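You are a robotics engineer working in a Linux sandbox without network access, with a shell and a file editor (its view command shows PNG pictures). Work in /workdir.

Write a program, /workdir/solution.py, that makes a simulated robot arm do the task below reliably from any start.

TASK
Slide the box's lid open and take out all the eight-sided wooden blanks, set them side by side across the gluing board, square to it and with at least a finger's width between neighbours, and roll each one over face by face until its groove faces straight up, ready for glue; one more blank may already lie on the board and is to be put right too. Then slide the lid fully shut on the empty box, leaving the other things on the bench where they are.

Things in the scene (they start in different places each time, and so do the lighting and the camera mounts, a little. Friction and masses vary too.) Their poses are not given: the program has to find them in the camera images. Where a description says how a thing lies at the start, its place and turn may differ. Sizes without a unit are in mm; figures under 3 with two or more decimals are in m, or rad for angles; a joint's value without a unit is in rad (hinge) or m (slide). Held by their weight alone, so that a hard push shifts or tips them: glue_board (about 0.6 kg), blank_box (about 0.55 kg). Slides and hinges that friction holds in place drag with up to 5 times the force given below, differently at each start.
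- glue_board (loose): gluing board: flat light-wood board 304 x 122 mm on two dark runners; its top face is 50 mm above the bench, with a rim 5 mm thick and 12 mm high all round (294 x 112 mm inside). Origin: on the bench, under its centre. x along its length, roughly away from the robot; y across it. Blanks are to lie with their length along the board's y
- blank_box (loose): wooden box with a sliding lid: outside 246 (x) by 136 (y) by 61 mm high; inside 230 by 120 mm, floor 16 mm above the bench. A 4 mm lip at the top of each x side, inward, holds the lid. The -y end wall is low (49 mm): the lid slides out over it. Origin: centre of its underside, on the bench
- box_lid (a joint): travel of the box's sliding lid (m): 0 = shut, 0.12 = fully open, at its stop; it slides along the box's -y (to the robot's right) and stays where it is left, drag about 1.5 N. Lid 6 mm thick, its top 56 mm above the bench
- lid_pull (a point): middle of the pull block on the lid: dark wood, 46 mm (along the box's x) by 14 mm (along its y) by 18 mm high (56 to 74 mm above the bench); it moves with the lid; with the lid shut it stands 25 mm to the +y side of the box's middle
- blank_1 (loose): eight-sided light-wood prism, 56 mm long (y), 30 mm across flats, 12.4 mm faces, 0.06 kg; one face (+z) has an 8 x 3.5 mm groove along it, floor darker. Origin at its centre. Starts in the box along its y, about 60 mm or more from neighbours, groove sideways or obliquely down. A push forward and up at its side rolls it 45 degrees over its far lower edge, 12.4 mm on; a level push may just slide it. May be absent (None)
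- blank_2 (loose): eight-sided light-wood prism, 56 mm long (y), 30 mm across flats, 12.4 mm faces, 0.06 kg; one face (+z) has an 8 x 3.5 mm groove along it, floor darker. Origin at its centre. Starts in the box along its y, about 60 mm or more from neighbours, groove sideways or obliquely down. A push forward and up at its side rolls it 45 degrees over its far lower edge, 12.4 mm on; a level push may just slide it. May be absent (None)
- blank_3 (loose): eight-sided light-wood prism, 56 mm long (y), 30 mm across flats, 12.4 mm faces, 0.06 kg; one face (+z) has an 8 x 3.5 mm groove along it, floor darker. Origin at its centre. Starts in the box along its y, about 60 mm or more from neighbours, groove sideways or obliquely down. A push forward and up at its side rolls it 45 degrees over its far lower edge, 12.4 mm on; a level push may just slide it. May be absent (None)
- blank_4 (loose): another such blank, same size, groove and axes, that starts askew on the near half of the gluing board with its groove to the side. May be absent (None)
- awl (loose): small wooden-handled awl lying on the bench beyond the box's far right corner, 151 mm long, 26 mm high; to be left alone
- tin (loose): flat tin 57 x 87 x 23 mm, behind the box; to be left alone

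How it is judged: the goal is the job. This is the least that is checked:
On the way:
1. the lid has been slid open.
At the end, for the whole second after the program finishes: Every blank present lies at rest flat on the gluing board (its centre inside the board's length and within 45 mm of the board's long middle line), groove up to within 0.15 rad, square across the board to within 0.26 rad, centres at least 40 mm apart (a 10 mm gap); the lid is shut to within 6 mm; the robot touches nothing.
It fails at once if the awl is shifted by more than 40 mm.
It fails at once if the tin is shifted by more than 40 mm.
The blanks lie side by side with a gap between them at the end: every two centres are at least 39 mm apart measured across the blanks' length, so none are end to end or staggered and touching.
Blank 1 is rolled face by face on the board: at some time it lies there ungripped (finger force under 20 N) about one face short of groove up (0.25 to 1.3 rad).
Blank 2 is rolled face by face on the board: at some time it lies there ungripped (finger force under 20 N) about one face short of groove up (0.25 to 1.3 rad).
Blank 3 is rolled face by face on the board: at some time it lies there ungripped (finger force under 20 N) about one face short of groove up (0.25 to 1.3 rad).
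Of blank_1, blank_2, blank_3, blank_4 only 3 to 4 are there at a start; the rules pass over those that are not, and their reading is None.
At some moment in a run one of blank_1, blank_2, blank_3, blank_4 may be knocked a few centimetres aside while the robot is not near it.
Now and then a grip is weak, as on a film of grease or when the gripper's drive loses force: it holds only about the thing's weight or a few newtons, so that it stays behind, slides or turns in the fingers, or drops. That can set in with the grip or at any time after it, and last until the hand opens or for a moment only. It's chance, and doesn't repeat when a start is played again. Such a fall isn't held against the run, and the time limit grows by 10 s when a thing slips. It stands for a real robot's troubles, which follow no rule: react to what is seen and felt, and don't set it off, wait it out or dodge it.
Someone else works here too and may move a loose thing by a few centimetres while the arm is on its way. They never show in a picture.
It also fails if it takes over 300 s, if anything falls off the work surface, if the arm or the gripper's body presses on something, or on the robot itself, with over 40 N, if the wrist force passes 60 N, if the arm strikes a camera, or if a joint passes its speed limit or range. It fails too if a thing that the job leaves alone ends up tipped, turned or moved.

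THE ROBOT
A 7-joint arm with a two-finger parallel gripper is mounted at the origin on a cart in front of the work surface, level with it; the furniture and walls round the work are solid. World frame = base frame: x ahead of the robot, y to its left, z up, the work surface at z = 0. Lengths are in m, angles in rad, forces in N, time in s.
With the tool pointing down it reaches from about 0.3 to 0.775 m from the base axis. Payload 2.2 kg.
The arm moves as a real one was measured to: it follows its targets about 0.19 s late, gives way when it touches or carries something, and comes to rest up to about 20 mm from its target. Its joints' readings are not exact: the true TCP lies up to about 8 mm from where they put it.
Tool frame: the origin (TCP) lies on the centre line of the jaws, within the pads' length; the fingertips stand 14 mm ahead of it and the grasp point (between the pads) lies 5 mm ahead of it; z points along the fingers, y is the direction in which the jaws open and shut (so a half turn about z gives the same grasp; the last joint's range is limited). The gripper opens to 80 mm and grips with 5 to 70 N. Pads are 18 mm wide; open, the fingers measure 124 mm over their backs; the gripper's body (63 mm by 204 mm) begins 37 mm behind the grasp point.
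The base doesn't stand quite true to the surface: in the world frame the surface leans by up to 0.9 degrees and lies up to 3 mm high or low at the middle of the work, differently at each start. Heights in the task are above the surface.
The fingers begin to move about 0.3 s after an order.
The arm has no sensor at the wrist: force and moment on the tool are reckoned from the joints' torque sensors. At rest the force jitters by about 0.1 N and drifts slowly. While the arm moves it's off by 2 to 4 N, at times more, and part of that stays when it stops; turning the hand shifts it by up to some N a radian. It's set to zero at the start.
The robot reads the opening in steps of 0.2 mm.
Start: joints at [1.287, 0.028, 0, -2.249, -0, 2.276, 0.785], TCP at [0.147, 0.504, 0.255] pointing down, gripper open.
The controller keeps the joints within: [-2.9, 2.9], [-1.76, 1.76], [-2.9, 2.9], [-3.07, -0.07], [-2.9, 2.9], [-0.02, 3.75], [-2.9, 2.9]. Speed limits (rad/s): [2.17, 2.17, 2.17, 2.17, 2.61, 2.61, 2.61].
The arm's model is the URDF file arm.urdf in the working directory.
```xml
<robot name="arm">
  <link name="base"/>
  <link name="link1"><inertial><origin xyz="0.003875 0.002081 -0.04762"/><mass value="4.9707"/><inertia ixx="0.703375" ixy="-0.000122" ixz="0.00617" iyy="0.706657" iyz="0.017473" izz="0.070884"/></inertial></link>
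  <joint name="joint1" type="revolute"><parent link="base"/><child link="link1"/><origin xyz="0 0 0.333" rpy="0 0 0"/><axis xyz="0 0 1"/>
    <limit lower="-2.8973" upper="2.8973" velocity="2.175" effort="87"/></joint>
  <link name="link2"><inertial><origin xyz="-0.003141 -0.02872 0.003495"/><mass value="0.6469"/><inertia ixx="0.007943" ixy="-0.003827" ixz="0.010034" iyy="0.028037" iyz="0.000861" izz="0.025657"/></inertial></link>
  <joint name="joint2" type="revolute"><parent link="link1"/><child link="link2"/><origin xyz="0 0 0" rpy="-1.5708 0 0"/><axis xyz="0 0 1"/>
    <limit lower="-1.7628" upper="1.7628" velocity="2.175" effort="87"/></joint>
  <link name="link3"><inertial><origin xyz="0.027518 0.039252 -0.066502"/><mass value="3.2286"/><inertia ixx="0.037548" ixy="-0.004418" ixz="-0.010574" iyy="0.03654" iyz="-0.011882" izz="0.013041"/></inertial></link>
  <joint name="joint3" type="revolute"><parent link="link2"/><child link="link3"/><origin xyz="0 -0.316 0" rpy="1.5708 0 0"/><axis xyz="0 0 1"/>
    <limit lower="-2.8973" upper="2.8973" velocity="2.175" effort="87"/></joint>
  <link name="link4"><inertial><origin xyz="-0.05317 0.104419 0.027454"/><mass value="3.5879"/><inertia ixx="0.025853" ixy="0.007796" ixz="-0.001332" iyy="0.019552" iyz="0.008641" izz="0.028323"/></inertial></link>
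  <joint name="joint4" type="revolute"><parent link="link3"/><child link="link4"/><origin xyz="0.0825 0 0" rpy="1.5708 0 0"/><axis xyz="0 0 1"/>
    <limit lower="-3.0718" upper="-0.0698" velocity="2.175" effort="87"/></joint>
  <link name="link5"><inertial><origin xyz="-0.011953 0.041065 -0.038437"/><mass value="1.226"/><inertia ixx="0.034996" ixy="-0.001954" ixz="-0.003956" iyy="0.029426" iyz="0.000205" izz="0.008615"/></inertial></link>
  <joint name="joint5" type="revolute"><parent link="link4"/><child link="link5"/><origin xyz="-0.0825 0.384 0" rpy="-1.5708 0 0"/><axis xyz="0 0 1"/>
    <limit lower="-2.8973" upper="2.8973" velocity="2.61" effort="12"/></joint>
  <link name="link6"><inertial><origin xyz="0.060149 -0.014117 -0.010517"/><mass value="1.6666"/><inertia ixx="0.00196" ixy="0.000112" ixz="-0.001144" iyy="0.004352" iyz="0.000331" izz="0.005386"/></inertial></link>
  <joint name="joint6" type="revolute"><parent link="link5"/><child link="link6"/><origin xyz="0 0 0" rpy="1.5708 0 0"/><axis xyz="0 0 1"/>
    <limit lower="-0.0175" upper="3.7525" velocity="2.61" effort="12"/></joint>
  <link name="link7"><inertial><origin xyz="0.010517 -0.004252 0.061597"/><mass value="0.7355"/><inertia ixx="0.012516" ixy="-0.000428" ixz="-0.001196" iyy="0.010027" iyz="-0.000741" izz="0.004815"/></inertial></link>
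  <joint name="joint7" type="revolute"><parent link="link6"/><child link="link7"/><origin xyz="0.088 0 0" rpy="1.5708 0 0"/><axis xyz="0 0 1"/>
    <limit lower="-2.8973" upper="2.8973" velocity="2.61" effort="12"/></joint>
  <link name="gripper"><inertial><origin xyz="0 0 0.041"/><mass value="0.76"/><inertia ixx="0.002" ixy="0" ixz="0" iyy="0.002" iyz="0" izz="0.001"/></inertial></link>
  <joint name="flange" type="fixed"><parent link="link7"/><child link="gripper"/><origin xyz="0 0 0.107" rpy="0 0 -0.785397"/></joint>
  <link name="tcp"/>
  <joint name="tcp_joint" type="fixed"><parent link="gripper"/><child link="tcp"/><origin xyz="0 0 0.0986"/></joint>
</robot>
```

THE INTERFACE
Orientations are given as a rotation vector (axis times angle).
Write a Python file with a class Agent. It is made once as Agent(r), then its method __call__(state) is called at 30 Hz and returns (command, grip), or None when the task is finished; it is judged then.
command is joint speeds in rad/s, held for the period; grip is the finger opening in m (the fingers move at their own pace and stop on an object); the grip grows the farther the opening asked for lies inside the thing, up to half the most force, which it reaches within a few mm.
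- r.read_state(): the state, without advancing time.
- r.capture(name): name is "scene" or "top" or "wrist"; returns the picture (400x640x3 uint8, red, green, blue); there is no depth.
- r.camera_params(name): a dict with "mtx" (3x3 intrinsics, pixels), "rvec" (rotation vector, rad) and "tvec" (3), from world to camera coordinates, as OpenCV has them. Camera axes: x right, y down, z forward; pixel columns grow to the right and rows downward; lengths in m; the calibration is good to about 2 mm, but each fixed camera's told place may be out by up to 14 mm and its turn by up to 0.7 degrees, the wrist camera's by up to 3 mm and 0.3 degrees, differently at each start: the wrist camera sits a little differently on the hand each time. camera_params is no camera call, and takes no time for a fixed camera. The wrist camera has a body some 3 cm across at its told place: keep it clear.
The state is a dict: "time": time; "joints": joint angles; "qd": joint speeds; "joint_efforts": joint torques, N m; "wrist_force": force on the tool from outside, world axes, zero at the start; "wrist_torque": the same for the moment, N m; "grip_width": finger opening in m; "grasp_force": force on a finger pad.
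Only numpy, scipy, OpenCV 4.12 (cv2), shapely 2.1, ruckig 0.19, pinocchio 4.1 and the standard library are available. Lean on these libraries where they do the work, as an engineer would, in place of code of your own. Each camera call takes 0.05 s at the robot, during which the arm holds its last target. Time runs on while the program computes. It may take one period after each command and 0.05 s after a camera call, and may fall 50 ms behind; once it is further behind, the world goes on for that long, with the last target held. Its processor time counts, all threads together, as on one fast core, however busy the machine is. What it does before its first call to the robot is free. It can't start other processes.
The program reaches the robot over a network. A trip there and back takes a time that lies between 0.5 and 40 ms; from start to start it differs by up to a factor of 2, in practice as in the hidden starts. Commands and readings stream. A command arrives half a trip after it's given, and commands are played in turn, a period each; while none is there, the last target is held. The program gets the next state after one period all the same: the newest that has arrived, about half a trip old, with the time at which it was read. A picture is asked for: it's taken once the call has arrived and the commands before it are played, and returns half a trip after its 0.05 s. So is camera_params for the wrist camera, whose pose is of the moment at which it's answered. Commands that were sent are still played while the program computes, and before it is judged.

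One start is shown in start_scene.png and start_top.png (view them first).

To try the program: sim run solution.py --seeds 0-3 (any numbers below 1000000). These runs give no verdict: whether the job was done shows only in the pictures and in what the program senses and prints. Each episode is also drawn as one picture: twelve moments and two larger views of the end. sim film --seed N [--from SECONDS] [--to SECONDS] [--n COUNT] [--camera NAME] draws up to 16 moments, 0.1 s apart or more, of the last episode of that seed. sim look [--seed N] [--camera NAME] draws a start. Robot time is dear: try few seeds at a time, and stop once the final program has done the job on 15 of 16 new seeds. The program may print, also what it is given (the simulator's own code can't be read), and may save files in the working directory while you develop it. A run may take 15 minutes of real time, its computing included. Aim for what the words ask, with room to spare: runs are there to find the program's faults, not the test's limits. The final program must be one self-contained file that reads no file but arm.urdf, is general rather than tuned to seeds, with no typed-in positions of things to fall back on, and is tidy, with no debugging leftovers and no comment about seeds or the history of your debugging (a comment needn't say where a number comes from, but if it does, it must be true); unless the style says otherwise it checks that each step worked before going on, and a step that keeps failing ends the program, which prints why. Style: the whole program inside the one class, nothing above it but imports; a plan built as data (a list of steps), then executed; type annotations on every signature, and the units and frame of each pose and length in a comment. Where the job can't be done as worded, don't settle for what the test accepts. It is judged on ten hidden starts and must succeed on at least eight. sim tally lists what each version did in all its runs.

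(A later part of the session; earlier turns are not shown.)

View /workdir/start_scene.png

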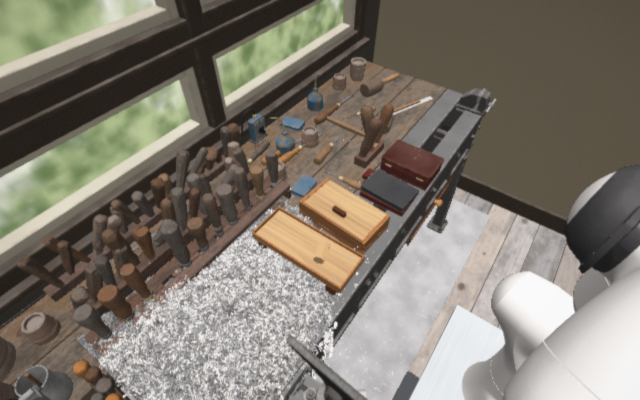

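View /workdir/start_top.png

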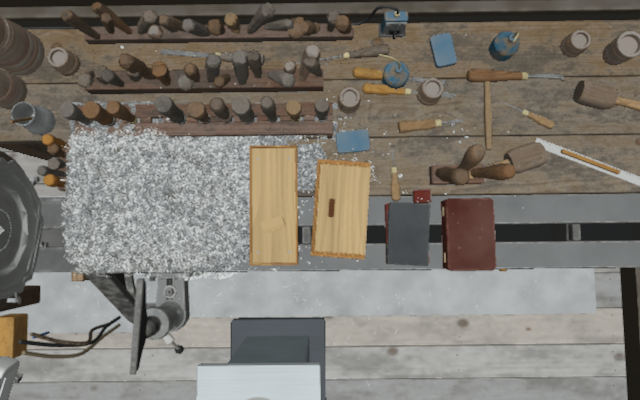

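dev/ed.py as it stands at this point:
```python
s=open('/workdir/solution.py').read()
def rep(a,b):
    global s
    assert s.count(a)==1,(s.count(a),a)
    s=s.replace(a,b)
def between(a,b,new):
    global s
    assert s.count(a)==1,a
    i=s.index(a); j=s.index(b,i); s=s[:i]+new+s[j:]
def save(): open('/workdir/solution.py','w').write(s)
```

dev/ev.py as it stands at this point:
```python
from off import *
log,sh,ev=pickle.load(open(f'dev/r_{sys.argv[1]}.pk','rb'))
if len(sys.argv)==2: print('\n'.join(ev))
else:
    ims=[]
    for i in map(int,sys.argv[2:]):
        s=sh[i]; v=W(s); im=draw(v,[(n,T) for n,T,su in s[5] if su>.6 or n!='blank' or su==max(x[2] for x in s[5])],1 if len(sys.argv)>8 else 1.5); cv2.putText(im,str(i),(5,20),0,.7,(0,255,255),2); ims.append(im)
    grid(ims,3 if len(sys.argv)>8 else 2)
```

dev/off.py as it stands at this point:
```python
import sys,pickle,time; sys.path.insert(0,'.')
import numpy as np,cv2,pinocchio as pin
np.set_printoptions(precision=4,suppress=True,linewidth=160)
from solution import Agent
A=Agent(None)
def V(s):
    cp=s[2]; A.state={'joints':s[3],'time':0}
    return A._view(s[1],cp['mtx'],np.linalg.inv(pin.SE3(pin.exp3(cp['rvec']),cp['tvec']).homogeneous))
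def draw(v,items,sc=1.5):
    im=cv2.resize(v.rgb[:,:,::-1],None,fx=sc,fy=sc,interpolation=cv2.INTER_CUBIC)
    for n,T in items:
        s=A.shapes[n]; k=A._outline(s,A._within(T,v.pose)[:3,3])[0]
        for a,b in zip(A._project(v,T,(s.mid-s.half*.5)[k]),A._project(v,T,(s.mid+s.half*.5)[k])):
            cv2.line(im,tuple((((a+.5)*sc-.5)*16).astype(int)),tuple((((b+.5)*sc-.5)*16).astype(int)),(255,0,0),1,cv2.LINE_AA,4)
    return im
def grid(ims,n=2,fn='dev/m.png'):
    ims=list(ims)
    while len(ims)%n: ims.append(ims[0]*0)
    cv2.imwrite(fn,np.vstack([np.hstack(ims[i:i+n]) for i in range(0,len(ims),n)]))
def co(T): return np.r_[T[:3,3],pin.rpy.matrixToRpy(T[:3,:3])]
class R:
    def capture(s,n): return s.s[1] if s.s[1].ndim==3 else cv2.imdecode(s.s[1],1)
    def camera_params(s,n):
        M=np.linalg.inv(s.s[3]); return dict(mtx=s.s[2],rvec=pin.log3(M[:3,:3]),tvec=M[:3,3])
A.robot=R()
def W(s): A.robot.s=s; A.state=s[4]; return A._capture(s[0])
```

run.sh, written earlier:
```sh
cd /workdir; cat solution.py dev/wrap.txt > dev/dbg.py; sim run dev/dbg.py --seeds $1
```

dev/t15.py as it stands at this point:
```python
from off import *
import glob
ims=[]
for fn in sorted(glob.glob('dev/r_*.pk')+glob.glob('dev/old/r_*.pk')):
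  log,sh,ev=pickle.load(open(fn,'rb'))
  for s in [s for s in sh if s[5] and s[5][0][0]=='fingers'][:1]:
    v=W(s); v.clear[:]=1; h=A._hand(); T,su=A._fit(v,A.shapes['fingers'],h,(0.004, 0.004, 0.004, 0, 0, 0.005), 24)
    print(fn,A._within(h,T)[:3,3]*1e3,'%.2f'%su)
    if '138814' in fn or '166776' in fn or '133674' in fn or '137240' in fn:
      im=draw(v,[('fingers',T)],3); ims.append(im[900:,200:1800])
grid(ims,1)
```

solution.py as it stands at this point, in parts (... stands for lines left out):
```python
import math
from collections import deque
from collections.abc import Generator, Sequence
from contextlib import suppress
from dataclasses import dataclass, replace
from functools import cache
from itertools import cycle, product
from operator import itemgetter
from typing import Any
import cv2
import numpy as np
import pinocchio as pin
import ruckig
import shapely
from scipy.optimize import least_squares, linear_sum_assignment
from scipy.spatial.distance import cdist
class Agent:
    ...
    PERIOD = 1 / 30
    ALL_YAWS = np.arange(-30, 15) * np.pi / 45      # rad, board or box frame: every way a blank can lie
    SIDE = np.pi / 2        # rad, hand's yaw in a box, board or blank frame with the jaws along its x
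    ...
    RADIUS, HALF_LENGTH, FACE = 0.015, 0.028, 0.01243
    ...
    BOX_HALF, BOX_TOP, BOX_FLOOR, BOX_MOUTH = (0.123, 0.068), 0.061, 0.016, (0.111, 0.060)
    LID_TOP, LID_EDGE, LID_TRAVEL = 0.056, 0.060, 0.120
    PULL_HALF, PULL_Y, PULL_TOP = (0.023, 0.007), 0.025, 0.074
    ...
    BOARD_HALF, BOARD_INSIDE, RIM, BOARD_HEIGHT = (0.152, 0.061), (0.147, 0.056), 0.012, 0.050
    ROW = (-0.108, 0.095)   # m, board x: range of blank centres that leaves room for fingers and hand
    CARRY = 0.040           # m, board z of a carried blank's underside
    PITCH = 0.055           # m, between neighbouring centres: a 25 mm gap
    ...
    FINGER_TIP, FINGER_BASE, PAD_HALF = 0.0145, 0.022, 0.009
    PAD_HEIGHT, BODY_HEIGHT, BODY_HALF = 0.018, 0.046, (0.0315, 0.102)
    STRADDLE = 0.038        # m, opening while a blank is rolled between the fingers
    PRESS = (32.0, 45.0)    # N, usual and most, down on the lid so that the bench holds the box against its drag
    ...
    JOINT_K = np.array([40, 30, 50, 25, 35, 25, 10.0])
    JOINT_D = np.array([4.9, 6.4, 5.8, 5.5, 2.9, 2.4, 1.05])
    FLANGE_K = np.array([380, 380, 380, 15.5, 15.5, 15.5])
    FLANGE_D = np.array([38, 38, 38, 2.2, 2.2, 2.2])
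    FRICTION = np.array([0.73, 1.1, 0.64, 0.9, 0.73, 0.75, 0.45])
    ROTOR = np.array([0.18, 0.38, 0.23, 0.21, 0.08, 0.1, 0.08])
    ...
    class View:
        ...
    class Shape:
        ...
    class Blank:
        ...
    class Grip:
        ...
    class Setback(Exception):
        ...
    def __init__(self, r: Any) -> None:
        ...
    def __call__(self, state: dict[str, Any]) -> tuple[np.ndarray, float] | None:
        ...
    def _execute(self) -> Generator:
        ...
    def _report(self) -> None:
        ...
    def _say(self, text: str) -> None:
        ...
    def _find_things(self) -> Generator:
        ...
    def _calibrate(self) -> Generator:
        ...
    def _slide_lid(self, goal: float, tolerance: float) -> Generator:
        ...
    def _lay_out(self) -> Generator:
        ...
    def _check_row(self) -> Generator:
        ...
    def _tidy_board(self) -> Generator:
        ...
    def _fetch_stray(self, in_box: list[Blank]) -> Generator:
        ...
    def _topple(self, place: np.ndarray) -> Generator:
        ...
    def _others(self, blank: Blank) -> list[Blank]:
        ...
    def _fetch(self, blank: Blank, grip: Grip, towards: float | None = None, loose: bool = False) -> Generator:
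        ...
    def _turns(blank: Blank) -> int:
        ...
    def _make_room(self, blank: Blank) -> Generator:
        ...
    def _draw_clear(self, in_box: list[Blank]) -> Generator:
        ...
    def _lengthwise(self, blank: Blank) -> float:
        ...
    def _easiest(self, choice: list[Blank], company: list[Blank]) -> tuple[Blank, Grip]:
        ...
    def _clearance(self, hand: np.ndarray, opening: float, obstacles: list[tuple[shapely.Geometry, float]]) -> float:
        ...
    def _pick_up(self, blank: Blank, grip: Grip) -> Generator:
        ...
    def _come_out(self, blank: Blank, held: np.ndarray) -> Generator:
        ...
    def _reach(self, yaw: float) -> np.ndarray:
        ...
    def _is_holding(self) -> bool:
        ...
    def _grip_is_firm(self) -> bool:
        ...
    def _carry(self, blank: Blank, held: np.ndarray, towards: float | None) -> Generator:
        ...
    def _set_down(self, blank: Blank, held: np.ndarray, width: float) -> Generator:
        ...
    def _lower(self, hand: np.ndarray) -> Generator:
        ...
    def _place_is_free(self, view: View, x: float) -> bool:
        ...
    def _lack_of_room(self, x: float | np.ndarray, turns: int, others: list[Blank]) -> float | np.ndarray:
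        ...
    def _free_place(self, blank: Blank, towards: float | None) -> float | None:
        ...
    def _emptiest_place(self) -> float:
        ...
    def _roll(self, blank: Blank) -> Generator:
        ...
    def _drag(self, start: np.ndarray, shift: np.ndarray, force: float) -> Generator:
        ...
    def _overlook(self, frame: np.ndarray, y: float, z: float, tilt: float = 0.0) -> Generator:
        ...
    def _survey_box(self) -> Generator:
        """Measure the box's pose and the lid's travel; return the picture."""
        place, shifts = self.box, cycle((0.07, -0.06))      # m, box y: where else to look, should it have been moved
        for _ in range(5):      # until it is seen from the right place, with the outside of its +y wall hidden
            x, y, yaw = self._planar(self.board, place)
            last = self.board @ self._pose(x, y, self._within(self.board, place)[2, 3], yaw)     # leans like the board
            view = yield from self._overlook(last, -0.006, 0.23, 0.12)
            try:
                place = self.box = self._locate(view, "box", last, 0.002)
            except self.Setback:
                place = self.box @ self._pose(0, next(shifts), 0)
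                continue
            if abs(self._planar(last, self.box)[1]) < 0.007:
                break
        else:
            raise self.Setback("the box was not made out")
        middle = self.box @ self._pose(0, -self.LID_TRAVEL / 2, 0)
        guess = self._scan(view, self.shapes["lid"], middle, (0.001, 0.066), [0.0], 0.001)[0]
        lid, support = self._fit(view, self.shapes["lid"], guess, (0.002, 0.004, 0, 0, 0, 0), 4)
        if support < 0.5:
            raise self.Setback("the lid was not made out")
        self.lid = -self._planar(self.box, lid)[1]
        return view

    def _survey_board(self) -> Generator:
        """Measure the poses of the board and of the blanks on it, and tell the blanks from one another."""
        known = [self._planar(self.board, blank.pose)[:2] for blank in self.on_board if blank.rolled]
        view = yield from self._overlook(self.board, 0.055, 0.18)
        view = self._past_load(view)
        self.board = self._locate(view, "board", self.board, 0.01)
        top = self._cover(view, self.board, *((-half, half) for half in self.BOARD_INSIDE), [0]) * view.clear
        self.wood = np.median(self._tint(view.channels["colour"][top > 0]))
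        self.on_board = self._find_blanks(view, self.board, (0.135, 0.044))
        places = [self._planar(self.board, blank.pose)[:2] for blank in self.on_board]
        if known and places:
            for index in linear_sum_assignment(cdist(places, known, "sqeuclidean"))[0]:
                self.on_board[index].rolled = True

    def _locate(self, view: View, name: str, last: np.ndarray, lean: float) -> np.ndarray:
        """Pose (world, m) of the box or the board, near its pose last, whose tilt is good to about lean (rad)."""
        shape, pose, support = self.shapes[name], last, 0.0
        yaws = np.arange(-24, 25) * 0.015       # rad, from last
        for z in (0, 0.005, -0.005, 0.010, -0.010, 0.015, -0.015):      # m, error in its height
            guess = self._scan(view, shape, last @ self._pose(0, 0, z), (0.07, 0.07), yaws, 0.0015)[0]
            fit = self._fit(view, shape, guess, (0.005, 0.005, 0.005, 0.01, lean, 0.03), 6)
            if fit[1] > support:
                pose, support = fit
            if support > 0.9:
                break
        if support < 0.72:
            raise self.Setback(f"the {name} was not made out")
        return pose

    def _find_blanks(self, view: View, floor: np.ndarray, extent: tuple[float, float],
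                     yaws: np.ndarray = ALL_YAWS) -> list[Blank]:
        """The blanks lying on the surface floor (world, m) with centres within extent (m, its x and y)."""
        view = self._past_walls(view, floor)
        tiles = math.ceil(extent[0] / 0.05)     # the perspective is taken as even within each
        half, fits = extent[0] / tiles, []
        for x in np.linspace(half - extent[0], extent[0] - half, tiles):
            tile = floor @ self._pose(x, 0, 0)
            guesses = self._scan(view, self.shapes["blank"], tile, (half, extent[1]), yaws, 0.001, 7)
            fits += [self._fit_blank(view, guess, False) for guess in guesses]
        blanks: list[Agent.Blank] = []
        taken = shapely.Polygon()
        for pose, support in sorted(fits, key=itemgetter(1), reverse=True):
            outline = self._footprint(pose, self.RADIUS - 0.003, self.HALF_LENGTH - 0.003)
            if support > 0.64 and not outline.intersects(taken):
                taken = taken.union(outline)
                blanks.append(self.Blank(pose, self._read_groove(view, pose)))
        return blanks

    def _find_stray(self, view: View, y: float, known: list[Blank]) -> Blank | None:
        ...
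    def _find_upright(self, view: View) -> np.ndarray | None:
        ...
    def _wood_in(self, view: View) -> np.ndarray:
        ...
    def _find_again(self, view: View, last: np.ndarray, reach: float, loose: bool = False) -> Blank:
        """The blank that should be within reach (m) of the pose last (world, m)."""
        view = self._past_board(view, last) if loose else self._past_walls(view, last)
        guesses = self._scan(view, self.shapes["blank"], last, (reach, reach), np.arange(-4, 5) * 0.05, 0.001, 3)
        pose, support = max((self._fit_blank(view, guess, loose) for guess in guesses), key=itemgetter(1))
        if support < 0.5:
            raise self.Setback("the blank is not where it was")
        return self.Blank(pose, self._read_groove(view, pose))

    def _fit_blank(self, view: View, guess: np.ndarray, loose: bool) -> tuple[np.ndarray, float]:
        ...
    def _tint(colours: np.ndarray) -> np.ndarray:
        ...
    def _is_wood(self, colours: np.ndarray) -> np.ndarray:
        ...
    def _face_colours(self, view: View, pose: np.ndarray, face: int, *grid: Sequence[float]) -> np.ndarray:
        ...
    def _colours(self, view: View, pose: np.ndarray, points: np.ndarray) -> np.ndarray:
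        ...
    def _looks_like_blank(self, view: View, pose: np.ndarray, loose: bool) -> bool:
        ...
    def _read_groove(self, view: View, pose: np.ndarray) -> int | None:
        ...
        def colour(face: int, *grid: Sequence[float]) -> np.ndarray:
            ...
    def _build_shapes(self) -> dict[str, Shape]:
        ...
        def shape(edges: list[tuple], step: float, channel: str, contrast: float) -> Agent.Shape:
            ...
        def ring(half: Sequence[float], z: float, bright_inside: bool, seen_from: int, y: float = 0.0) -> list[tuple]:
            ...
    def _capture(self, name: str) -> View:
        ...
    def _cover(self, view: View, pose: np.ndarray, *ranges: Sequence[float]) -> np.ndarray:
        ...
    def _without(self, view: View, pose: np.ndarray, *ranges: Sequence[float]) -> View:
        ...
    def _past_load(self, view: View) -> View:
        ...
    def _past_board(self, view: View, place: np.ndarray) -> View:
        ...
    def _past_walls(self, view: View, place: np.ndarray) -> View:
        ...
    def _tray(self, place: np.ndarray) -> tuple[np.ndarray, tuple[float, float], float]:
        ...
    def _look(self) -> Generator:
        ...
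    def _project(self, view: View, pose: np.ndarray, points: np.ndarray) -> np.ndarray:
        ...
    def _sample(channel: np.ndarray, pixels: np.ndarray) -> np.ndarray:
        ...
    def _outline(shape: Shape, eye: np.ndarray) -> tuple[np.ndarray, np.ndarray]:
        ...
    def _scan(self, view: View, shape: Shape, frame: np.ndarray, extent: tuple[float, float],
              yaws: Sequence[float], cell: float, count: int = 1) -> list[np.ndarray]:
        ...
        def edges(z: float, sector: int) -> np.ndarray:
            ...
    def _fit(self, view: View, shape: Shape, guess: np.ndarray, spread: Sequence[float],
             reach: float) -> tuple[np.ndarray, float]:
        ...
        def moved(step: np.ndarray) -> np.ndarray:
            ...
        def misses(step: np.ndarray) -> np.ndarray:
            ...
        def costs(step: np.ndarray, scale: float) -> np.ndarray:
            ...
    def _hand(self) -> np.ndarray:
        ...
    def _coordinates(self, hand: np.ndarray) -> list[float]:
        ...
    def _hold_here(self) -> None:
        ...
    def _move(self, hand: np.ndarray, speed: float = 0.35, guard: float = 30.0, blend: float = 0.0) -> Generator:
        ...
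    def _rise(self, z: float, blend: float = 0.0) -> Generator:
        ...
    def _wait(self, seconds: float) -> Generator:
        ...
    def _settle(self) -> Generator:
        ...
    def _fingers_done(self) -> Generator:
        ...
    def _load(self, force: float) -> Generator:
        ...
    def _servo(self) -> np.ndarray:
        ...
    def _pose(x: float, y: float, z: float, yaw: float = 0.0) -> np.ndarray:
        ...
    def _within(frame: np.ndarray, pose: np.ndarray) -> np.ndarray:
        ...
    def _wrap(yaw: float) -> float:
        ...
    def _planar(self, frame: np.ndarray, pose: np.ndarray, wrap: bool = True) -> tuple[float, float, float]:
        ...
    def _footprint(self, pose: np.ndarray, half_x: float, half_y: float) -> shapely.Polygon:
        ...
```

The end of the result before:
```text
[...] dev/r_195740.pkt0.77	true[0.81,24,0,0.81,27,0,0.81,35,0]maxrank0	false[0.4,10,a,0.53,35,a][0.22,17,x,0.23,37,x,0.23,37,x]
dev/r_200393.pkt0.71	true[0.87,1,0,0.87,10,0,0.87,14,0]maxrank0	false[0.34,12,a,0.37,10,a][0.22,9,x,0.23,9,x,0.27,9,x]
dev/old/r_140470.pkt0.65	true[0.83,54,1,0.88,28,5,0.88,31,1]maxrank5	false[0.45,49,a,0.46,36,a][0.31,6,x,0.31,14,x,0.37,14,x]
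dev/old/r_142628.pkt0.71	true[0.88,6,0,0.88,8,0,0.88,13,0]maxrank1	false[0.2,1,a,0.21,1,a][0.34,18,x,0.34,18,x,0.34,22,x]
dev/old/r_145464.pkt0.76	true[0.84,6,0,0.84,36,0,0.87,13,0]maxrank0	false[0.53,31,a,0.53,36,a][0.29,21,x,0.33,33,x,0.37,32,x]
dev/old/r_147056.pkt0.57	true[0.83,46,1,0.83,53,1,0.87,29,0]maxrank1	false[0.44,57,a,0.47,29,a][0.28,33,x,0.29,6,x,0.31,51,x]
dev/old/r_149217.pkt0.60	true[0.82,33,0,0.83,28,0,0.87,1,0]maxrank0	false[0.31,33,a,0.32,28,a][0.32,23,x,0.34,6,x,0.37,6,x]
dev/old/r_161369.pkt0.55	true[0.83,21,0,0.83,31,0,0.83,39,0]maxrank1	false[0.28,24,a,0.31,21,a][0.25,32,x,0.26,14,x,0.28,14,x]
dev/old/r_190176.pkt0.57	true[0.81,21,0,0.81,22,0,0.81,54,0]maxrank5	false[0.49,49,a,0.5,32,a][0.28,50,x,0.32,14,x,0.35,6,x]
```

```bash
cd /workdir && cat > dev/e27.py <<'E'
from ed import *
rep('''        taken = shapely.Polygon()
''','''        taken = shapely.Polygon()
        least = 0.48 if self._tray(floor)[0] is self.box else 0.64      # nothing in an empty box resembles a blank
''')
rep('if support > 0.64 and not outline','if support > (0.64 if blanks else least) and not outline')
save()
E
cd dev && python e27.py; cd ..; bash dev/run.sh 23,26,27,28 | grep -v "blank at\|done: [fcs]"
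```

```text
seed 23: ran (111.57 s, 5.95 s of it while the program computed)
  peaks (forces smoothed over 0.04 s; joint_speed as a share of its limit): {'wrist_N': 37.05, 'joint_speed': 0.48}; upsets: ['blank_4 knocked at 42.7 s']
  printed:
    tag 200393
    [ 41.1 s] lay out and roll the blanks: the blank is not where it was
    [ 96.1 s] done: lay out and roll the blanks
    [109.5 s] the lid is 0.7 mm from shut
    rolls ['None@70', '-1@81', 'None@-27', 'None@-15', '-1@-3', '0@9', 'None@-71', 'None@-82', '1@-93', '0@-106']
    fix [ 0.2114  1.166  -1.9725] lid 0.7 final [([-103.98, -2.76, -0.01], 0), ([66.65, -0.57, -0.0], 0), ([11.39, -1.66, -0.01], 0)]
seed 26: ran (17.07 s, 2.37 s of it while the program computed)
  peaks (forces smoothed over 0.04 s; joint_speed as a share of its limit): {'wrist_N': 1.33, 'joint_speed': 0.51}
  printed:
    tag 151924
    [  6.5 s] calibrate the wrist camera: the lid was not made out
    [ 11.0 s] calibrate the wrist camera: the lid was not made out
    [ 15.6 s] calibrate the wrist camera: the lid was not made out
    [ 15.6 s] giving up, could not calibrate the wrist camera: the lid was not made out
    rolls []
    fix [0. 0. 0.] lid 0.0 final []
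seed 27: ran (129.37 s, 7.3 s of it while the program computed)
  peaks (forces smoothed over 0.04 s; joint_speed as a share of its limit): {'wrist_N': 36.65, 'joint_speed': 0.5}
  printed:
    tag 198647
    [ 98.2 s] lay out and roll the blanks: the blank must be set down afresh before it can roll on
    [114.0 s] done: lay out and roll the blanks
    [127.3 s] the lid is 0.3 mm from shut
    rolls ['-2@69', '-1@80', '0@92', '2@-83', '1@-94', '0@-107', '-3@1', '-2@12', '-1@23', '0@35', '3@-25', '2@-35', '1@-46', '1@-37', '0@-50']
    fix [-0.1227  2.7303  1.4849] lid 0.3 final [([-47.17, -1.99, -0.0], 0), ([-104.22, -2.61, -0.01], 0), ([94.25, 0.14, -0.0], 0), ([37.69, -1.1, -0.0], 0)]
seed 28: ran (143.08 s, 7.2 s of it while the program computed)
  peaks (forces smoothed over 0.04 s; joint_speed as a share of its limit): {'wrist_N': 36.2, 'joint_speed': 0.49}; upsets: ['blank_3 knocked at 33.1 s']
  printed:
    tag 160137
    [127.7 s] done: lay out and roll the blanks
    [141.0 s] the lid is -0.1 mm from shut
    rolls ['-2@70', '-1@82', '0@95', '2@-83', '1@-96', '0@-109', '-3@3', '-2@16', '-1@28', '0@41', '3@-14', '2@-27', '1@-39', '0@-52']
    fix [-1.3045 -0.2027  1.6628] lid -0.1 final [([96.7, 0.14, -0.01], 0), ([-106.29, -2.01, -0.0], 0), ([-49.68, -0.78, 0.01], 0), ([42.94, -0.93, -0.02], 0)]
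seed 23 drawn, picture: /workdir/pics/film_58_23.png
seed 26 drawn, picture: /workdir/pics/film_58_26.png
seed 27 drawn, picture: /workdir/pics/film_58_27.png
seed 28 drawn, picture: /workdir/pics/film_58_28.png
4 run
```

```bash
cd /workdir && python dev/ev.py 151924 | head -12 | cut -c1-130; python dev/ev.py 200393 | awk '$1>27 && $1<60' | cut -c1-130; python dev/ev.py 151924 2 3; cp dev/m.png dev/m2.png;  python dev/ev.py 200393 13 14 15 16
```

View /workdir/dev/m2.png

View /workdir/dev/m.png

```text
0.0 SAY done: find the box and the board
2.3 #1 board [ 0.5613  0.0089  0.0517 -0.0205 -0.0047  0.0418] 1.00
5.1 #2 box [ 0.5465 -0.2421  0.0007 -0.0212 -0.004   0.0783] 0.88
5.1 #2 box [ 0.5465 -0.2421  0.0007 -0.0212 -0.004   0.0783] 0.88
5.1 #2 box [ 0.5465 -0.2421  0.0007 -0.0211 -0.004   0.0784] 0.88
5.1 #2 box [ 0.5491 -0.2412  0.0075 -0.0143 -0.004   0.0757] 0.59
5.1 #2 box [ 0.5518 -0.2423 -0.0093 -0.0228 -0.004   0.0777] 0.59
5.1 #2 box [ 0.5523 -0.2426  0.0156 -0.0235 -0.0039  0.0803] 0.58
5.1 #2 box [ 0.5408 -0.2433 -0.0144 -0.021  -0.004   0.0787] 0.91
6.5 #3 box [ 0.554  -0.2426 -0.0138 -0.0208 -0.0039  0.0789] 0.93
6.5 #3 lid [ 0.5549 -0.2548 -0.0135 -0.0208 -0.0039  0.0789] 0.31
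6.5 SAY calibrate the wrist camera: the lid was not made out
28.2 #10 board [ 0.5554  0.0054  0.0552 -0.0233 -0.0169 -0.0768] 0.98
28.2 #10   blank(board) [-0.0666  0.0011  0.      0.4408] groove None [0.87] hand [ 83.1716  17.1907 181.9476]
30.3 #11   blank(board) [-0.0686  0.0036 -0.0008  0.4425] groove -2 [0.94] hand [ 1.07   -3.6484 43.912 ]
34.5 #12 board [ 0.5537  0.006   0.0539 -0.0234 -0.0168 -0.0739] 1.00
36.8 #13   blank(board) [ 0.0696  0.0007 -0.0013 -0.0002] groove None [0.68] hand [ 0.0264 -0.6648  8.5602]
39.0 #14   blank(board) [ 0.0808  0.0004 -0.0015 -0.0023] groove -1 [0.66] hand [ 0.6834  0.3614 23.1531]
41.1 SAY lay out and roll the blanks: the blank is not where it was
43.0 #16 board [ 0.5552  0.0051  0.0555 -0.0223 -0.0197 -0.0776] 0.90
43.0 #16 board [ 0.5574  0.0066  0.059  -0.0032 -0.0167 -0.0796] 0.65
43.0 #16 board [ 0.5552  0.0051  0.0555 -0.0224 -0.0198 -0.0775] 0.90
43.0 #16 board [ 0.5499  0.0095  0.0636  0.0226 -0.0268 -0.0739] 0.48
43.0 #16 board [ 0.5552  0.0051  0.0555 -0.0223 -0.02   -0.0775] 0.88
43.0 #16 board [ 0.5635  0.014   0.0695 -0.0106 -0.0161 -0.08  ] 0.60
43.0 #16 board [ 0.5645 -0.0074  0.0395 -0.0265 -0.0132 -0.0824] 0.53
43.0 #16   blank(board) [ 0.0672 -0.0239  0.      0.3188] groove 0 [0.92] hand [-38.2316  95.066  178.3498]
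45.3 #17   blank(board) [ 0.0653 -0.0234 -0.0024  0.3191] groove 0 [0.91] hand [ 1.0935 -0.3095 45.7616]
49.0 #18 board [ 0.5533  0.0059  0.054  -0.0224 -0.0197 -0.0755] 1.00
53.2 #19 board [ 0.5554  0.005   0.0554 -0.0216 -0.0172 -0.0789] 0.99
53.2 #19   blank(board) [ 0.0665 -0.0006  0.     -0.0026] groove 0 [0.78] hand [-67.3633  54.944  179.407 ]
55.7 #20 box [ 0.5445 -0.2109  0.0047 -0.0228 -0.0176 -0.0974] 1.00
55.7 #20 lid [ 0.5335 -0.3263  0.0074 -0.0228 -0.0176 -0.0974] 0.75
55.7 #20   blank(board) [-0.055  -0.2163 -0.0394 -0.0106] groove None [1.] hand [ 60.3374  -2.246  214.028 ]
55.7 #20   blank(board) [ 0.0051 -0.2202 -0.0394 -0.0971] groove None [0.93] hand [  0.1      0.9812 214.028 ]
58.0 #21   blank(board) [-0.0543 -0.2117 -0.0376 -0.0077] groove -3 [1.] hand [-0.4017 -4.3308 62.1998]
```

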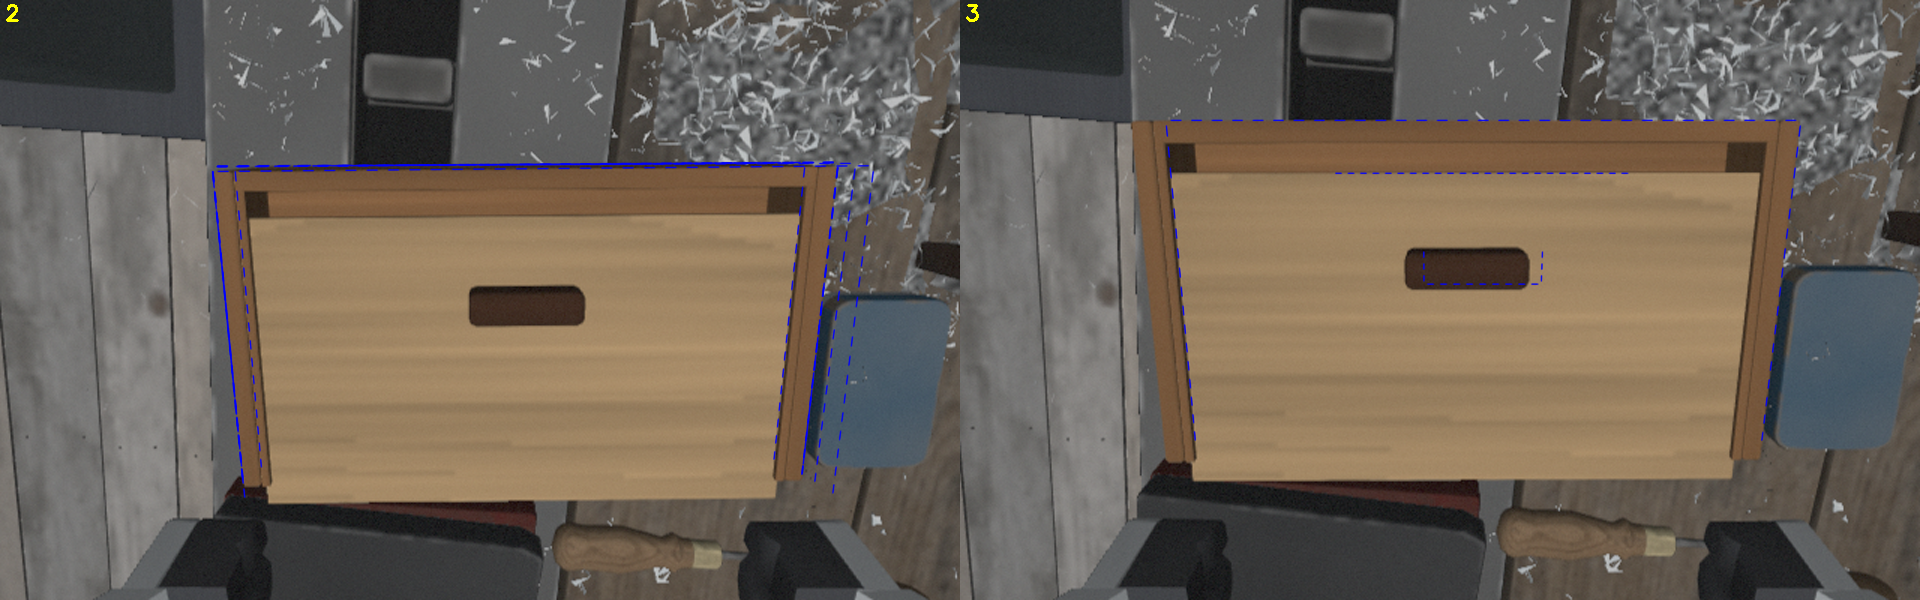

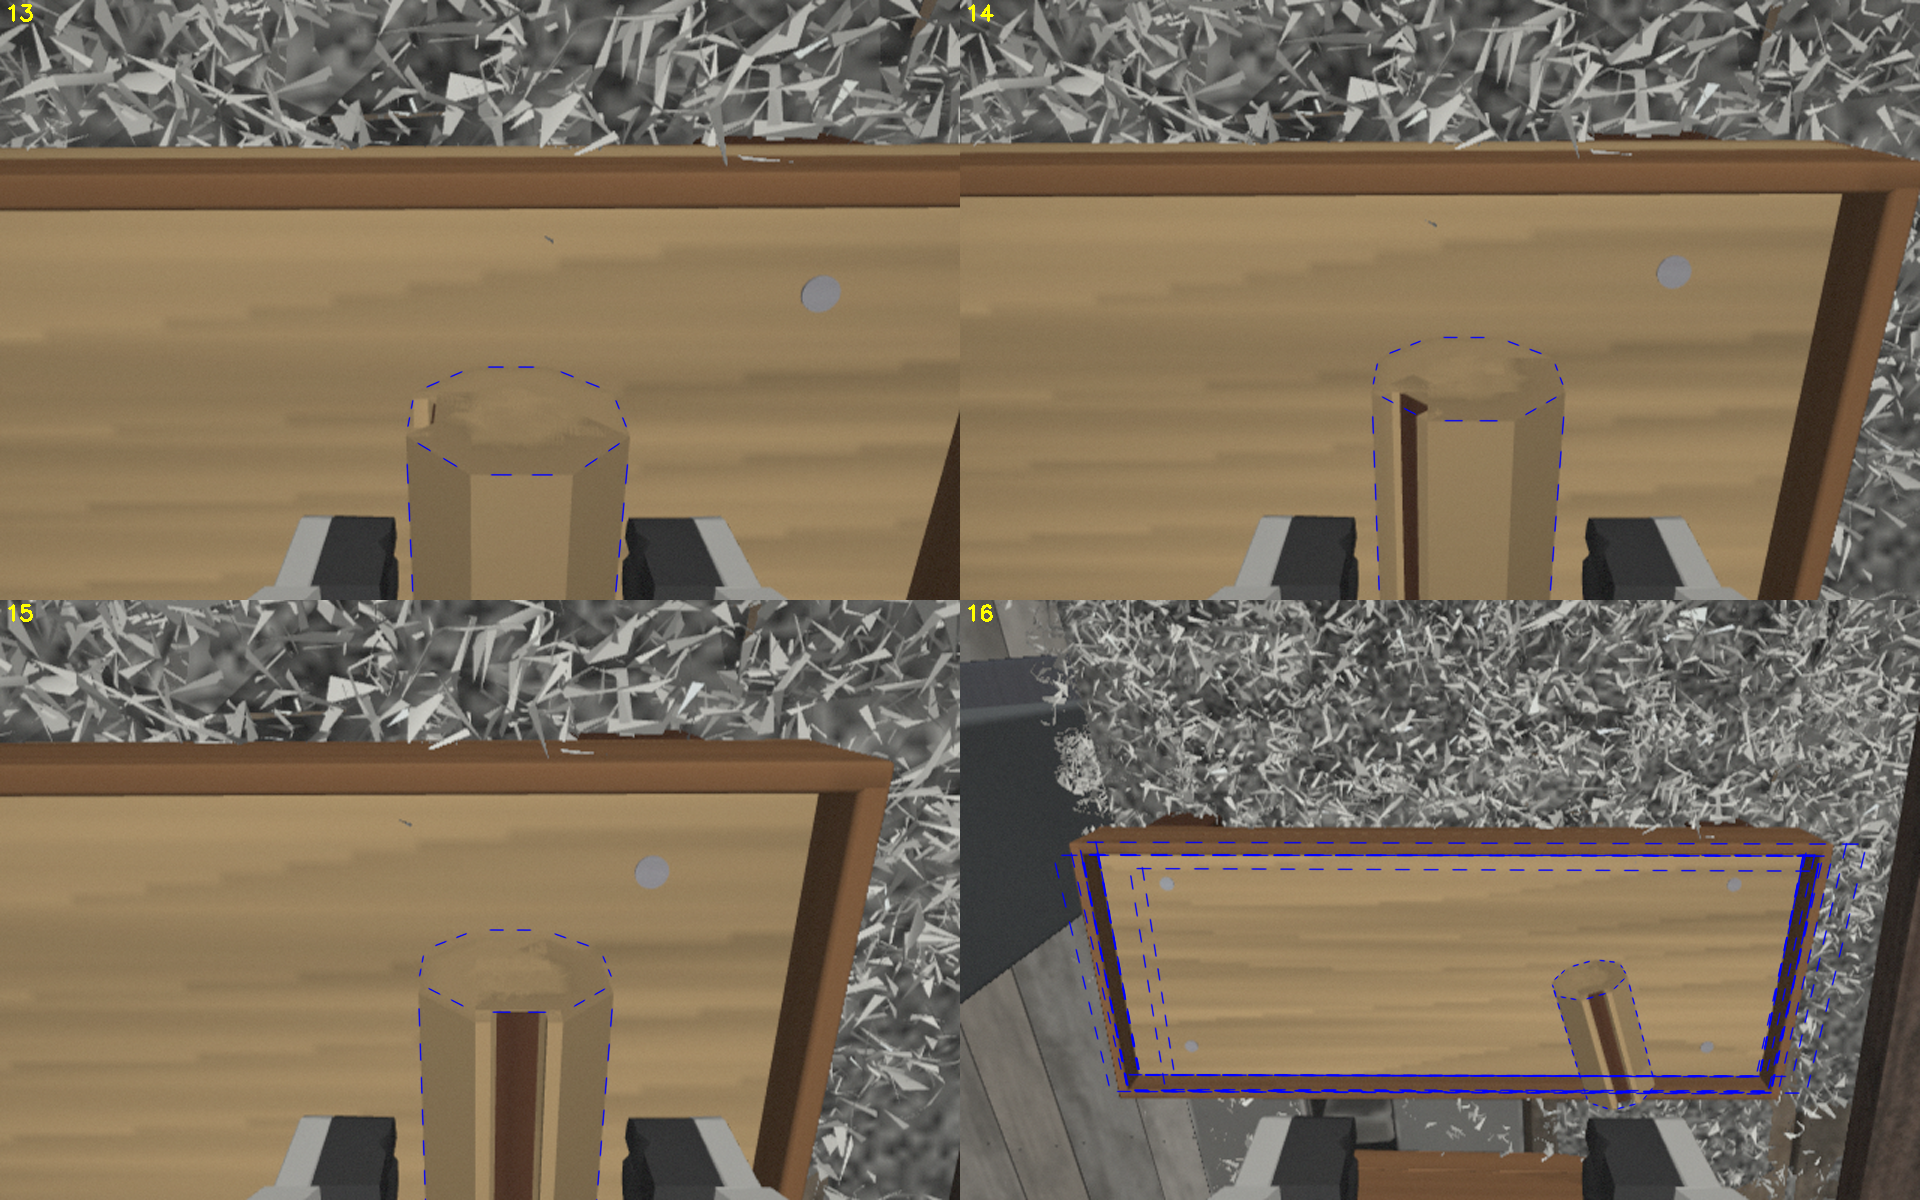

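```bash
cd /workdir && cat > dev/e28.py <<'E'
from ed import *
rep('''            last = self.board @ self._pose(x, y, self._within(self.board, place)[2, 3], yaw)     # leans like the board
''','''            last = self.board @ self._pose(x, y, -self.BOARD_HEIGHT, yaw)       # on the same bench as the board
''')
rep('''self._locate(view, "box", last, 0.002)''','''self._locate(view, "box", last, 0.005, 0.002)''')
rep('''self._locate(view, "board", self.board, 0.01)''','''self._locate(view, "board", self.board, 0.015, 0.01)''')
between('''    def _locate(''','''        if support < 0.72:''','''    def _locate(self, view: View, name: str, last: np.ndarray, rise: float, lean: float) -> np.ndarray:
        """Pose (world, m) of the box or the board near last, whose height is good to rise (m), its tilt to lean (rad)."""
        shape, pose, support = self.shapes[name], last, 0.0
        yaws = np.arange(-24, 25) * 0.015       # rad, from last
        for z in sorted(np.linspace(-rise, rise, round(rise / 0.0025) + 1), key=abs):       # m, from last
            guess = self._scan(view, shape, last @ self._pose(0, 0, z), (0.07, 0.07), yaws, 0.0015)[0]
            fit = self._fit(view, shape, guess, (0.005, 0.005, 0.005, 0.01, lean, 0.03), 6)
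            if fit[1] > support + 0.05:
                pose, support = fit
            if support > 0.85:
                break
''')
rep('near last, whose height is good to rise (m), its tilt to lean (rad).','near last, whose z is good to rise (m), its tilt to lean (rad).')
save()
E
cd dev && python e28.py; cd ..; cat > dev/t18.py <<'E'
from off import *
import glob
def job(fn):
  log,sh,ev=pickle.load(open(fn,'rb')); o=[]; A.board=None; box=None
  for i,s in enumerate(sh):
    if s[0]=='top':
        A.robot.s=s; A.state=s[4]; list(A._find_things()); box=A.box; continue
    if not s[5]: continue
    v=W(s); n=s[5][0][0]
    if A._hand()[2,3]<.2: continue
    if n=='board': A.board=max([x for x in s[5] if x[0]==n],key=lambda x:x[2])[1]; sb=max(x[2] for x in s[5] if x[0]==n); 
    if n=='box' and len(o)<6:
        L=[]; of=A._fit
        def f(*a):
            r=of(*a); L.append(r[1]); return r
        A._fit=f; x,y,w=A._planar(A.board,box)
        try:
            box=A._locate(v,'box',A.board@A._pose(x,y,-.05,w),.005,.002); k=len(L); su=max(L)
            g=A._scan(v,A.shapes['lid'],box@A._pose(0,-.06,0),(.001,.066),[0.],.001)[0]; T,sl=A._fit(v,A.shapes['lid'],g,(0.002, 0.004, 0, 0, 0, 0), 4)
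            o.append('%.0f/%.2f/%d/L%.2f'%(A._within(A.board,box)[2,3]*1e3,su,k,sl))
        except Exception as e: o.append('FAIL%s'%np.round(L,2))
        del A._fit
  return fn[-9:]+' '+' '.join(o)
from multiprocessing import Pool
for r in Pool(4).map(job,sorted(glob.glob('dev/r_*.pk')+glob.glob('dev/old/r_*.pk')),1): print(r)
E
python dev/t18.py; python dev/t6.py dev/r_200393.pk dev/r_160137.pk dev/r_198647.pk
```

```text
140470.pk -54/1.00/1/L1.00 -53/1.00/1/L1.00 -53/1.00/1/L1.00 -54/1.00/1/L1.00 -54/1.00/1/L1.00 -54/1.00/1/L1.00
142628.pk -54/1.00/1/L1.00 -51/1.00/1/L0.94 -51/1.00/1/L1.00 -54/1.00/1/L1.00 -54/1.00/1/L1.00 -55/1.00/1/L1.00
145464.pk -54/0.86/1/L0.97 -54/1.00/1/L1.00 -54/1.00/1/L1.00 -53/1.00/1/L1.00 -54/1.00/1/L1.00 -53/1.00/1/L1.00
147056.pk -53/1.00/1/L1.00 -54/1.00/1/L1.00 -53/1.00/1/L1.00 -53/1.00/1/L1.00 -53/1.00/1/L1.00 -53/1.00/1/L1.00
149217.pk -54/1.00/1/L1.00 -52/1.00/1/L1.00 -52/1.00/1/L1.00 -54/1.00/1/L1.00 -54/1.00/1/L1.00 -54/1.00/1/L1.00
161369.pk -53/1.00/1/L0.94 -54/0.93/1/L0.97 -54/1.00/1/L1.00 -53/0.83/3/L1.00 -53/0.83/3/L1.00 -54/0.86/1/L1.00
190176.pk -54/1.00/1/L1.00 -56/1.00/2/L0.97 -56/1.00/2/L1.00 -55/1.00/1/L1.00 -55/1.00/1/L1.00 -55/1.00/1/L1.00
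133674.pk -54/1.00/1/L0.97 -55/1.00/1/L0.94 -55/1.00/1/L0.94 -55/1.00/1/L0.94 -55/1.00/1/L1.00 -55/1.00/1/L1.00
137240.pk -55/0.88/1/L0.89 -55/1.00/1/L0.97 -56/1.00/2/L0.97 -56/1.00/1/L0.94 -56/1.00/2/L0.94 -56/1.00/2/L1.00
138618.pk -55/0.98/1/L0.97 -55/1.00/1/L1.00 -54/1.00/1/L1.00 -55/1.00/1/L0.94 -55/1.00/1/L1.00 -55/1.00/1/L1.00
138814.pk -54/1.00/2/L0.97 -54/1.00/2/L1.00 -56/1.00/2/L0.94 -56/1.00/2/L0.94 -56/1.00/2/L1.00 -56/1.00/2/L1.00
140219.pk -54/1.00/1/L0.94 -54/1.00/1/L0.94 -53/1.00/1/L0.94 -53/1.00/1/L1.00 -53/1.00/1/L0.94 -53/1.00/1/L1.00
147201.pk -53/1.00/1/L1.00 -54/1.00/1/L1.00 -54/1.00/1/L1.00 -54/1.00/1/L1.00 -54/1.00/1/L0.97 -54/1.00/1/L1.00
148411.pk -56/1.00/2/L0.97 -57/1.00/2/L1.00 -58/1.00/2/L0.97 -58/1.00/2/L1.00 -58/1.00/2/L0.97 -58/1.00/2/L1.00
151924.pk -56/0.88/2/L0.94 -56/1.00/2/L1.00 -56/1.00/2/L0.94 -55/1.00/1/L1.00
160137.pk -53/1.00/1/L1.00 -54/1.00/1/L1.00 -52/1.00/1/L1.00 -52/1.00/1/L1.00 -52/1.00/1/L1.00 -52/1.00/1/L1.00
160788.pk -55/1.00/2/L0.97 -55/1.00/2/L1.00 -53/1.00/1/L1.00 -53/1.00/1/L0.94 -53/1.00/1/L0.94 -53/1.00/1/L1.00
166776.pk -55/1.00/1/L1.00 -53/1.00/1/L1.00 -53/1.00/1/L0.94 -53/1.00/1/L1.00 -53/1.00/1/L1.00 -55/1.00/1/L1.00
173990.pk -54/1.00/1/L0.97 -54/1.00/1/L0.89 -55/1.00/1/L0.94 -55/1.00/1/L0.92 -55/1.00/1/L0.97 -55/1.00/1/L1.00
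177410.pk -55/1.00/1/L0.97 -55/1.00/1/L0.94 -55/1.00/1/L0.94 -55/1.00/1/L0.83 -55/1.00/1/L0.97 -55/1.00/1/L1.00
195740.pk -54/1.00/1/L1.00 -54/1.00/1/L1.00 -54/1.00/1/L1.00 -54/1.00/1/L1.00 -54/1.00/1/L1.00 -54/1.00/1/L1.00
198647.pk -54/1.00/1/L0.94 -53/1.00/1/L1.00 -53/1.00/1/L0.94 -53/1.00/1/L0.94 -53/1.00/1/L1.00 -54/1.00/1/L1.00
200393.pk -56/1.00/2/L1.00 -57/1.00/2/L1.00 -58/1.00/2/L1.00 -58/1.00/2/L1.00 -57/1.00/2/L0.75 -55/1.00/1/L0.75
dev/r_200393.pk t0.70
 1a:? 9x:?? 10a:? 16a:0 19a:0 20x:?? 27a:00 28x:? 35a:000 36x: 37x: 40a:000
 true [((0.7), 27, 0), ((0.7), 40, 0), ((0.72), 27, 0)] maxrank 0
 false [((0.34), 1, 'a'), ((0.39), 10, 'a')] [((0.25), 9, 'x'), ((0.28), 20, 'x'), ((0.28), 20, 'x')]
 close 13:None/0.68 14:-1/0.71 15:0/0.61 23:None/0.74 24:None/0.61 25:-1/0.61 26:0/0.66 31:None/0.89 32:None/0.90
dev/r_160137.pk t0.60
 1a:-2 10x:??? 11a:-2 17a:0 18x:??? 24a:00 25x:?? 32a:000 33x:? 34a:000 35x:? 38a:0003 45a:0000 46x: 47x: 50a:0000
 true [((0.82), 50, 0), ((0.83), 32, 0), ((0.85), 18, 0)] maxrank 2
 false [((0.16), 1, 'a'), ((0.17), 32, 'a')] [((0.28), 47, 'x'), ((0.29), 10, 'x'), ((0.3), 25, 'x')]
 close 36:None/1.00
dev/r_198647.pk t0.72
 1a:-2 9x:??? 10a:-2 16a:0 17x:??? 23a:00 24x:?? 31a:000 32x:? 38a:0010 43a:0000 44x: 45x: 48a:0000
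 true [((0.83), 31, 0), ((0.86), 1, 0), ((0.87), 48, 0)] maxrank 1
 false [((0.45), 23, 'a'), ((0.48), 23, 'a')] [((0.31), 24, 'x'), ((0.32), 9, 'x'), ((0.32), 32, 'x')]
 close
```

```bash
cd /workdir && cat > dev/e29.py <<'E'
from ed import *
between('''        least = 0.48 if self._tray''','''                taken = taken.union''','''        for pose, support in sorted(fits, key=itemgetter(1), reverse=True):
            outline = self._footprint(pose, self.RADIUS - 0.003, self.HALF_LENGTH - 0.003)
            # Less support will do where a blank lay before, and in the box, where only another blank can mimic one.
            likely = (any(np.linalg.norm(pose[:3, 3] - blank.pose[:3, 3]) < 0.008 for blank in self.on_board)
                      or (self._tray(floor)[0] is self.box and not blanks))
            if support > (0.48 if likely else 0.64) and not outline.intersects(taken):
''')
rep('''        if support < 0.5:
            raise self.Setback("the blank is not''','''        if support < 0.4:
            raise self.Setback("the blank is not''')
save()
E
cd dev && python e29.py; cd ..; awk 'length>120' solution.py; sim run solution.py --seeds 26,29-31
```

```text
seed 26: ran (125.51 s, 6.38 s of it while the program computed)
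  peaks (forces smoothed over 0.04 s; joint_speed as a share of its limit): {'wrist_N': 35.94, 'joint_speed': 0.51}; upsets: ['blank_1 knocked at 60.2 s']
  printed:
    [  0.0 s] done: find the box and the board
    [  7.9 s] done: calibrate the wrist camera
    [ 28.2 s] done: slide the lid open
    [ 41.9 s] lay out and roll the blanks: the blank shifted in the fingers
    [110.2 s] done: lay out and roll the blanks
    [121.8 s] done: slide the lid shut
    [123.8 s] done: check the row of blanks
    [123.8 s] the lid is 0.4 mm from shut
    [123.8 s] blank at (96, -2) mm on the board, -0.01 rad askew, groove 0 faces from up
    [123.8 s] blank at (-107, -4) mm on the board, -0.00 rad askew, groove 0 faces from up
    [123.8 s] blank at (-52, -2) mm on the board, -0.01 rad askew, groove 0 faces from up
seed 29: ran (130.05 s, 6.23 s of it while the program computed)
  peaks (forces smoothed over 0.04 s; joint_speed as a share of its limit): {'wrist_N': 37.67, 'joint_speed': 0.48}; upsets: ['blank_2 knocked at 27.1 s']
  printed:
    [  0.0 s] done: find the box and the board
    [  7.2 s] done: calibrate the wrist camera
    [ 27.6 s] done: slide the lid open
    [ 36.4 s] lay out and roll the blanks: the grip did not hold
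    [114.5 s] done: lay out and roll the blanks
    [126.4 s] done: slide the lid shut
    [128.3 s] done: check the row of blanks
    [128.3 s] the lid is 0.3 mm from shut
    [128.3 s] blank at (-106, -3) mm on the board, -0.00 rad askew, groove 0 faces from up
    [128.3 s] blank at (96, -0) mm on the board, 0.00 rad askew, groove 0 faces from up
    [128.3 s] blank at (-50, -2) mm on the board, -0.00 rad askew, groove 0 faces from up
    [128.3 s] blank at (42, -1) mm on the board, -0.00 rad askew, groove 0 faces from up
seed 30: ran (124.96 s, 6.22 s of it while the program computed)
  peaks (forces smoothed over 0.04 s; joint_speed as a share of its limit): {'wrist_N': 36.4, 'joint_speed': 0.5}
  printed:
    [  0.0 s] done: find the box and the board
    [  6.9 s] done: calibrate the wrist camera
    [ 27.1 s] done: slide the lid open
    [ 34.4 s] lay out and roll the blanks: the grip did not hold
    [109.5 s] done: lay out and roll the blanks
    [121.2 s] done: slide the lid shut
    [123.1 s] done: check the row of blanks
    [123.1 s] the lid is 0.4 mm from shut
    [123.1 s] blank at (-46, -1) mm on the board, -0.00 rad askew, groove 0 faces from up
    [123.1 s] blank at (36, -2) mm on the board, -0.01 rad askew, groove 0 faces from up
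    [123.1 s] blank at (94, 0) mm on the board, -0.01 rad askew, groove 0 faces from up
    [123.1 s] blank at (-104, -2) mm on the board, -0.00 rad askew, groove 0 faces from up
seed 31: ran (99.04 s, 4.0 s of it while the program computed)
  peaks (forces smoothed over 0.04 s; joint_speed as a share of its limit): {'wrist_N': 36.41, 'joint_speed': 0.52}; upsets: ['blank_4 knocked at 42.7 s']
  printed:
    [  0.0 s] done: find the box and the board
    [  6.3 s] done: calibrate the wrist camera
    [ 26.6 s] done: slide the lid open
    [ 83.8 s] done: lay out and roll the blanks
    [ 95.3 s] done: slide the lid shut
    [ 97.3 s] done: check the row of blanks
    [ 97.3 s] the lid is -0.0 mm from shut
    [ 97.3 s] blank at (78, -2) mm on the board, -0.01 rad askew, groove 0 faces from up
    [ 97.3 s] blank at (132, 0) mm on the board, -0.00 rad askew, groove 0 faces from up
    [ 97.3 s] blank at (-106, -2) mm on the board, -0.00 rad askew, groove 0 faces from up
seed 26 drawn, picture: /workdir/pics/film_62_26.png
seed 29 drawn, picture: /workdir/pics/film_62_29.png
seed 30 drawn, picture: /workdir/pics/film_62_30.png
seed 31 drawn, picture: /workdir/pics/film_62_31.png
4 run
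```

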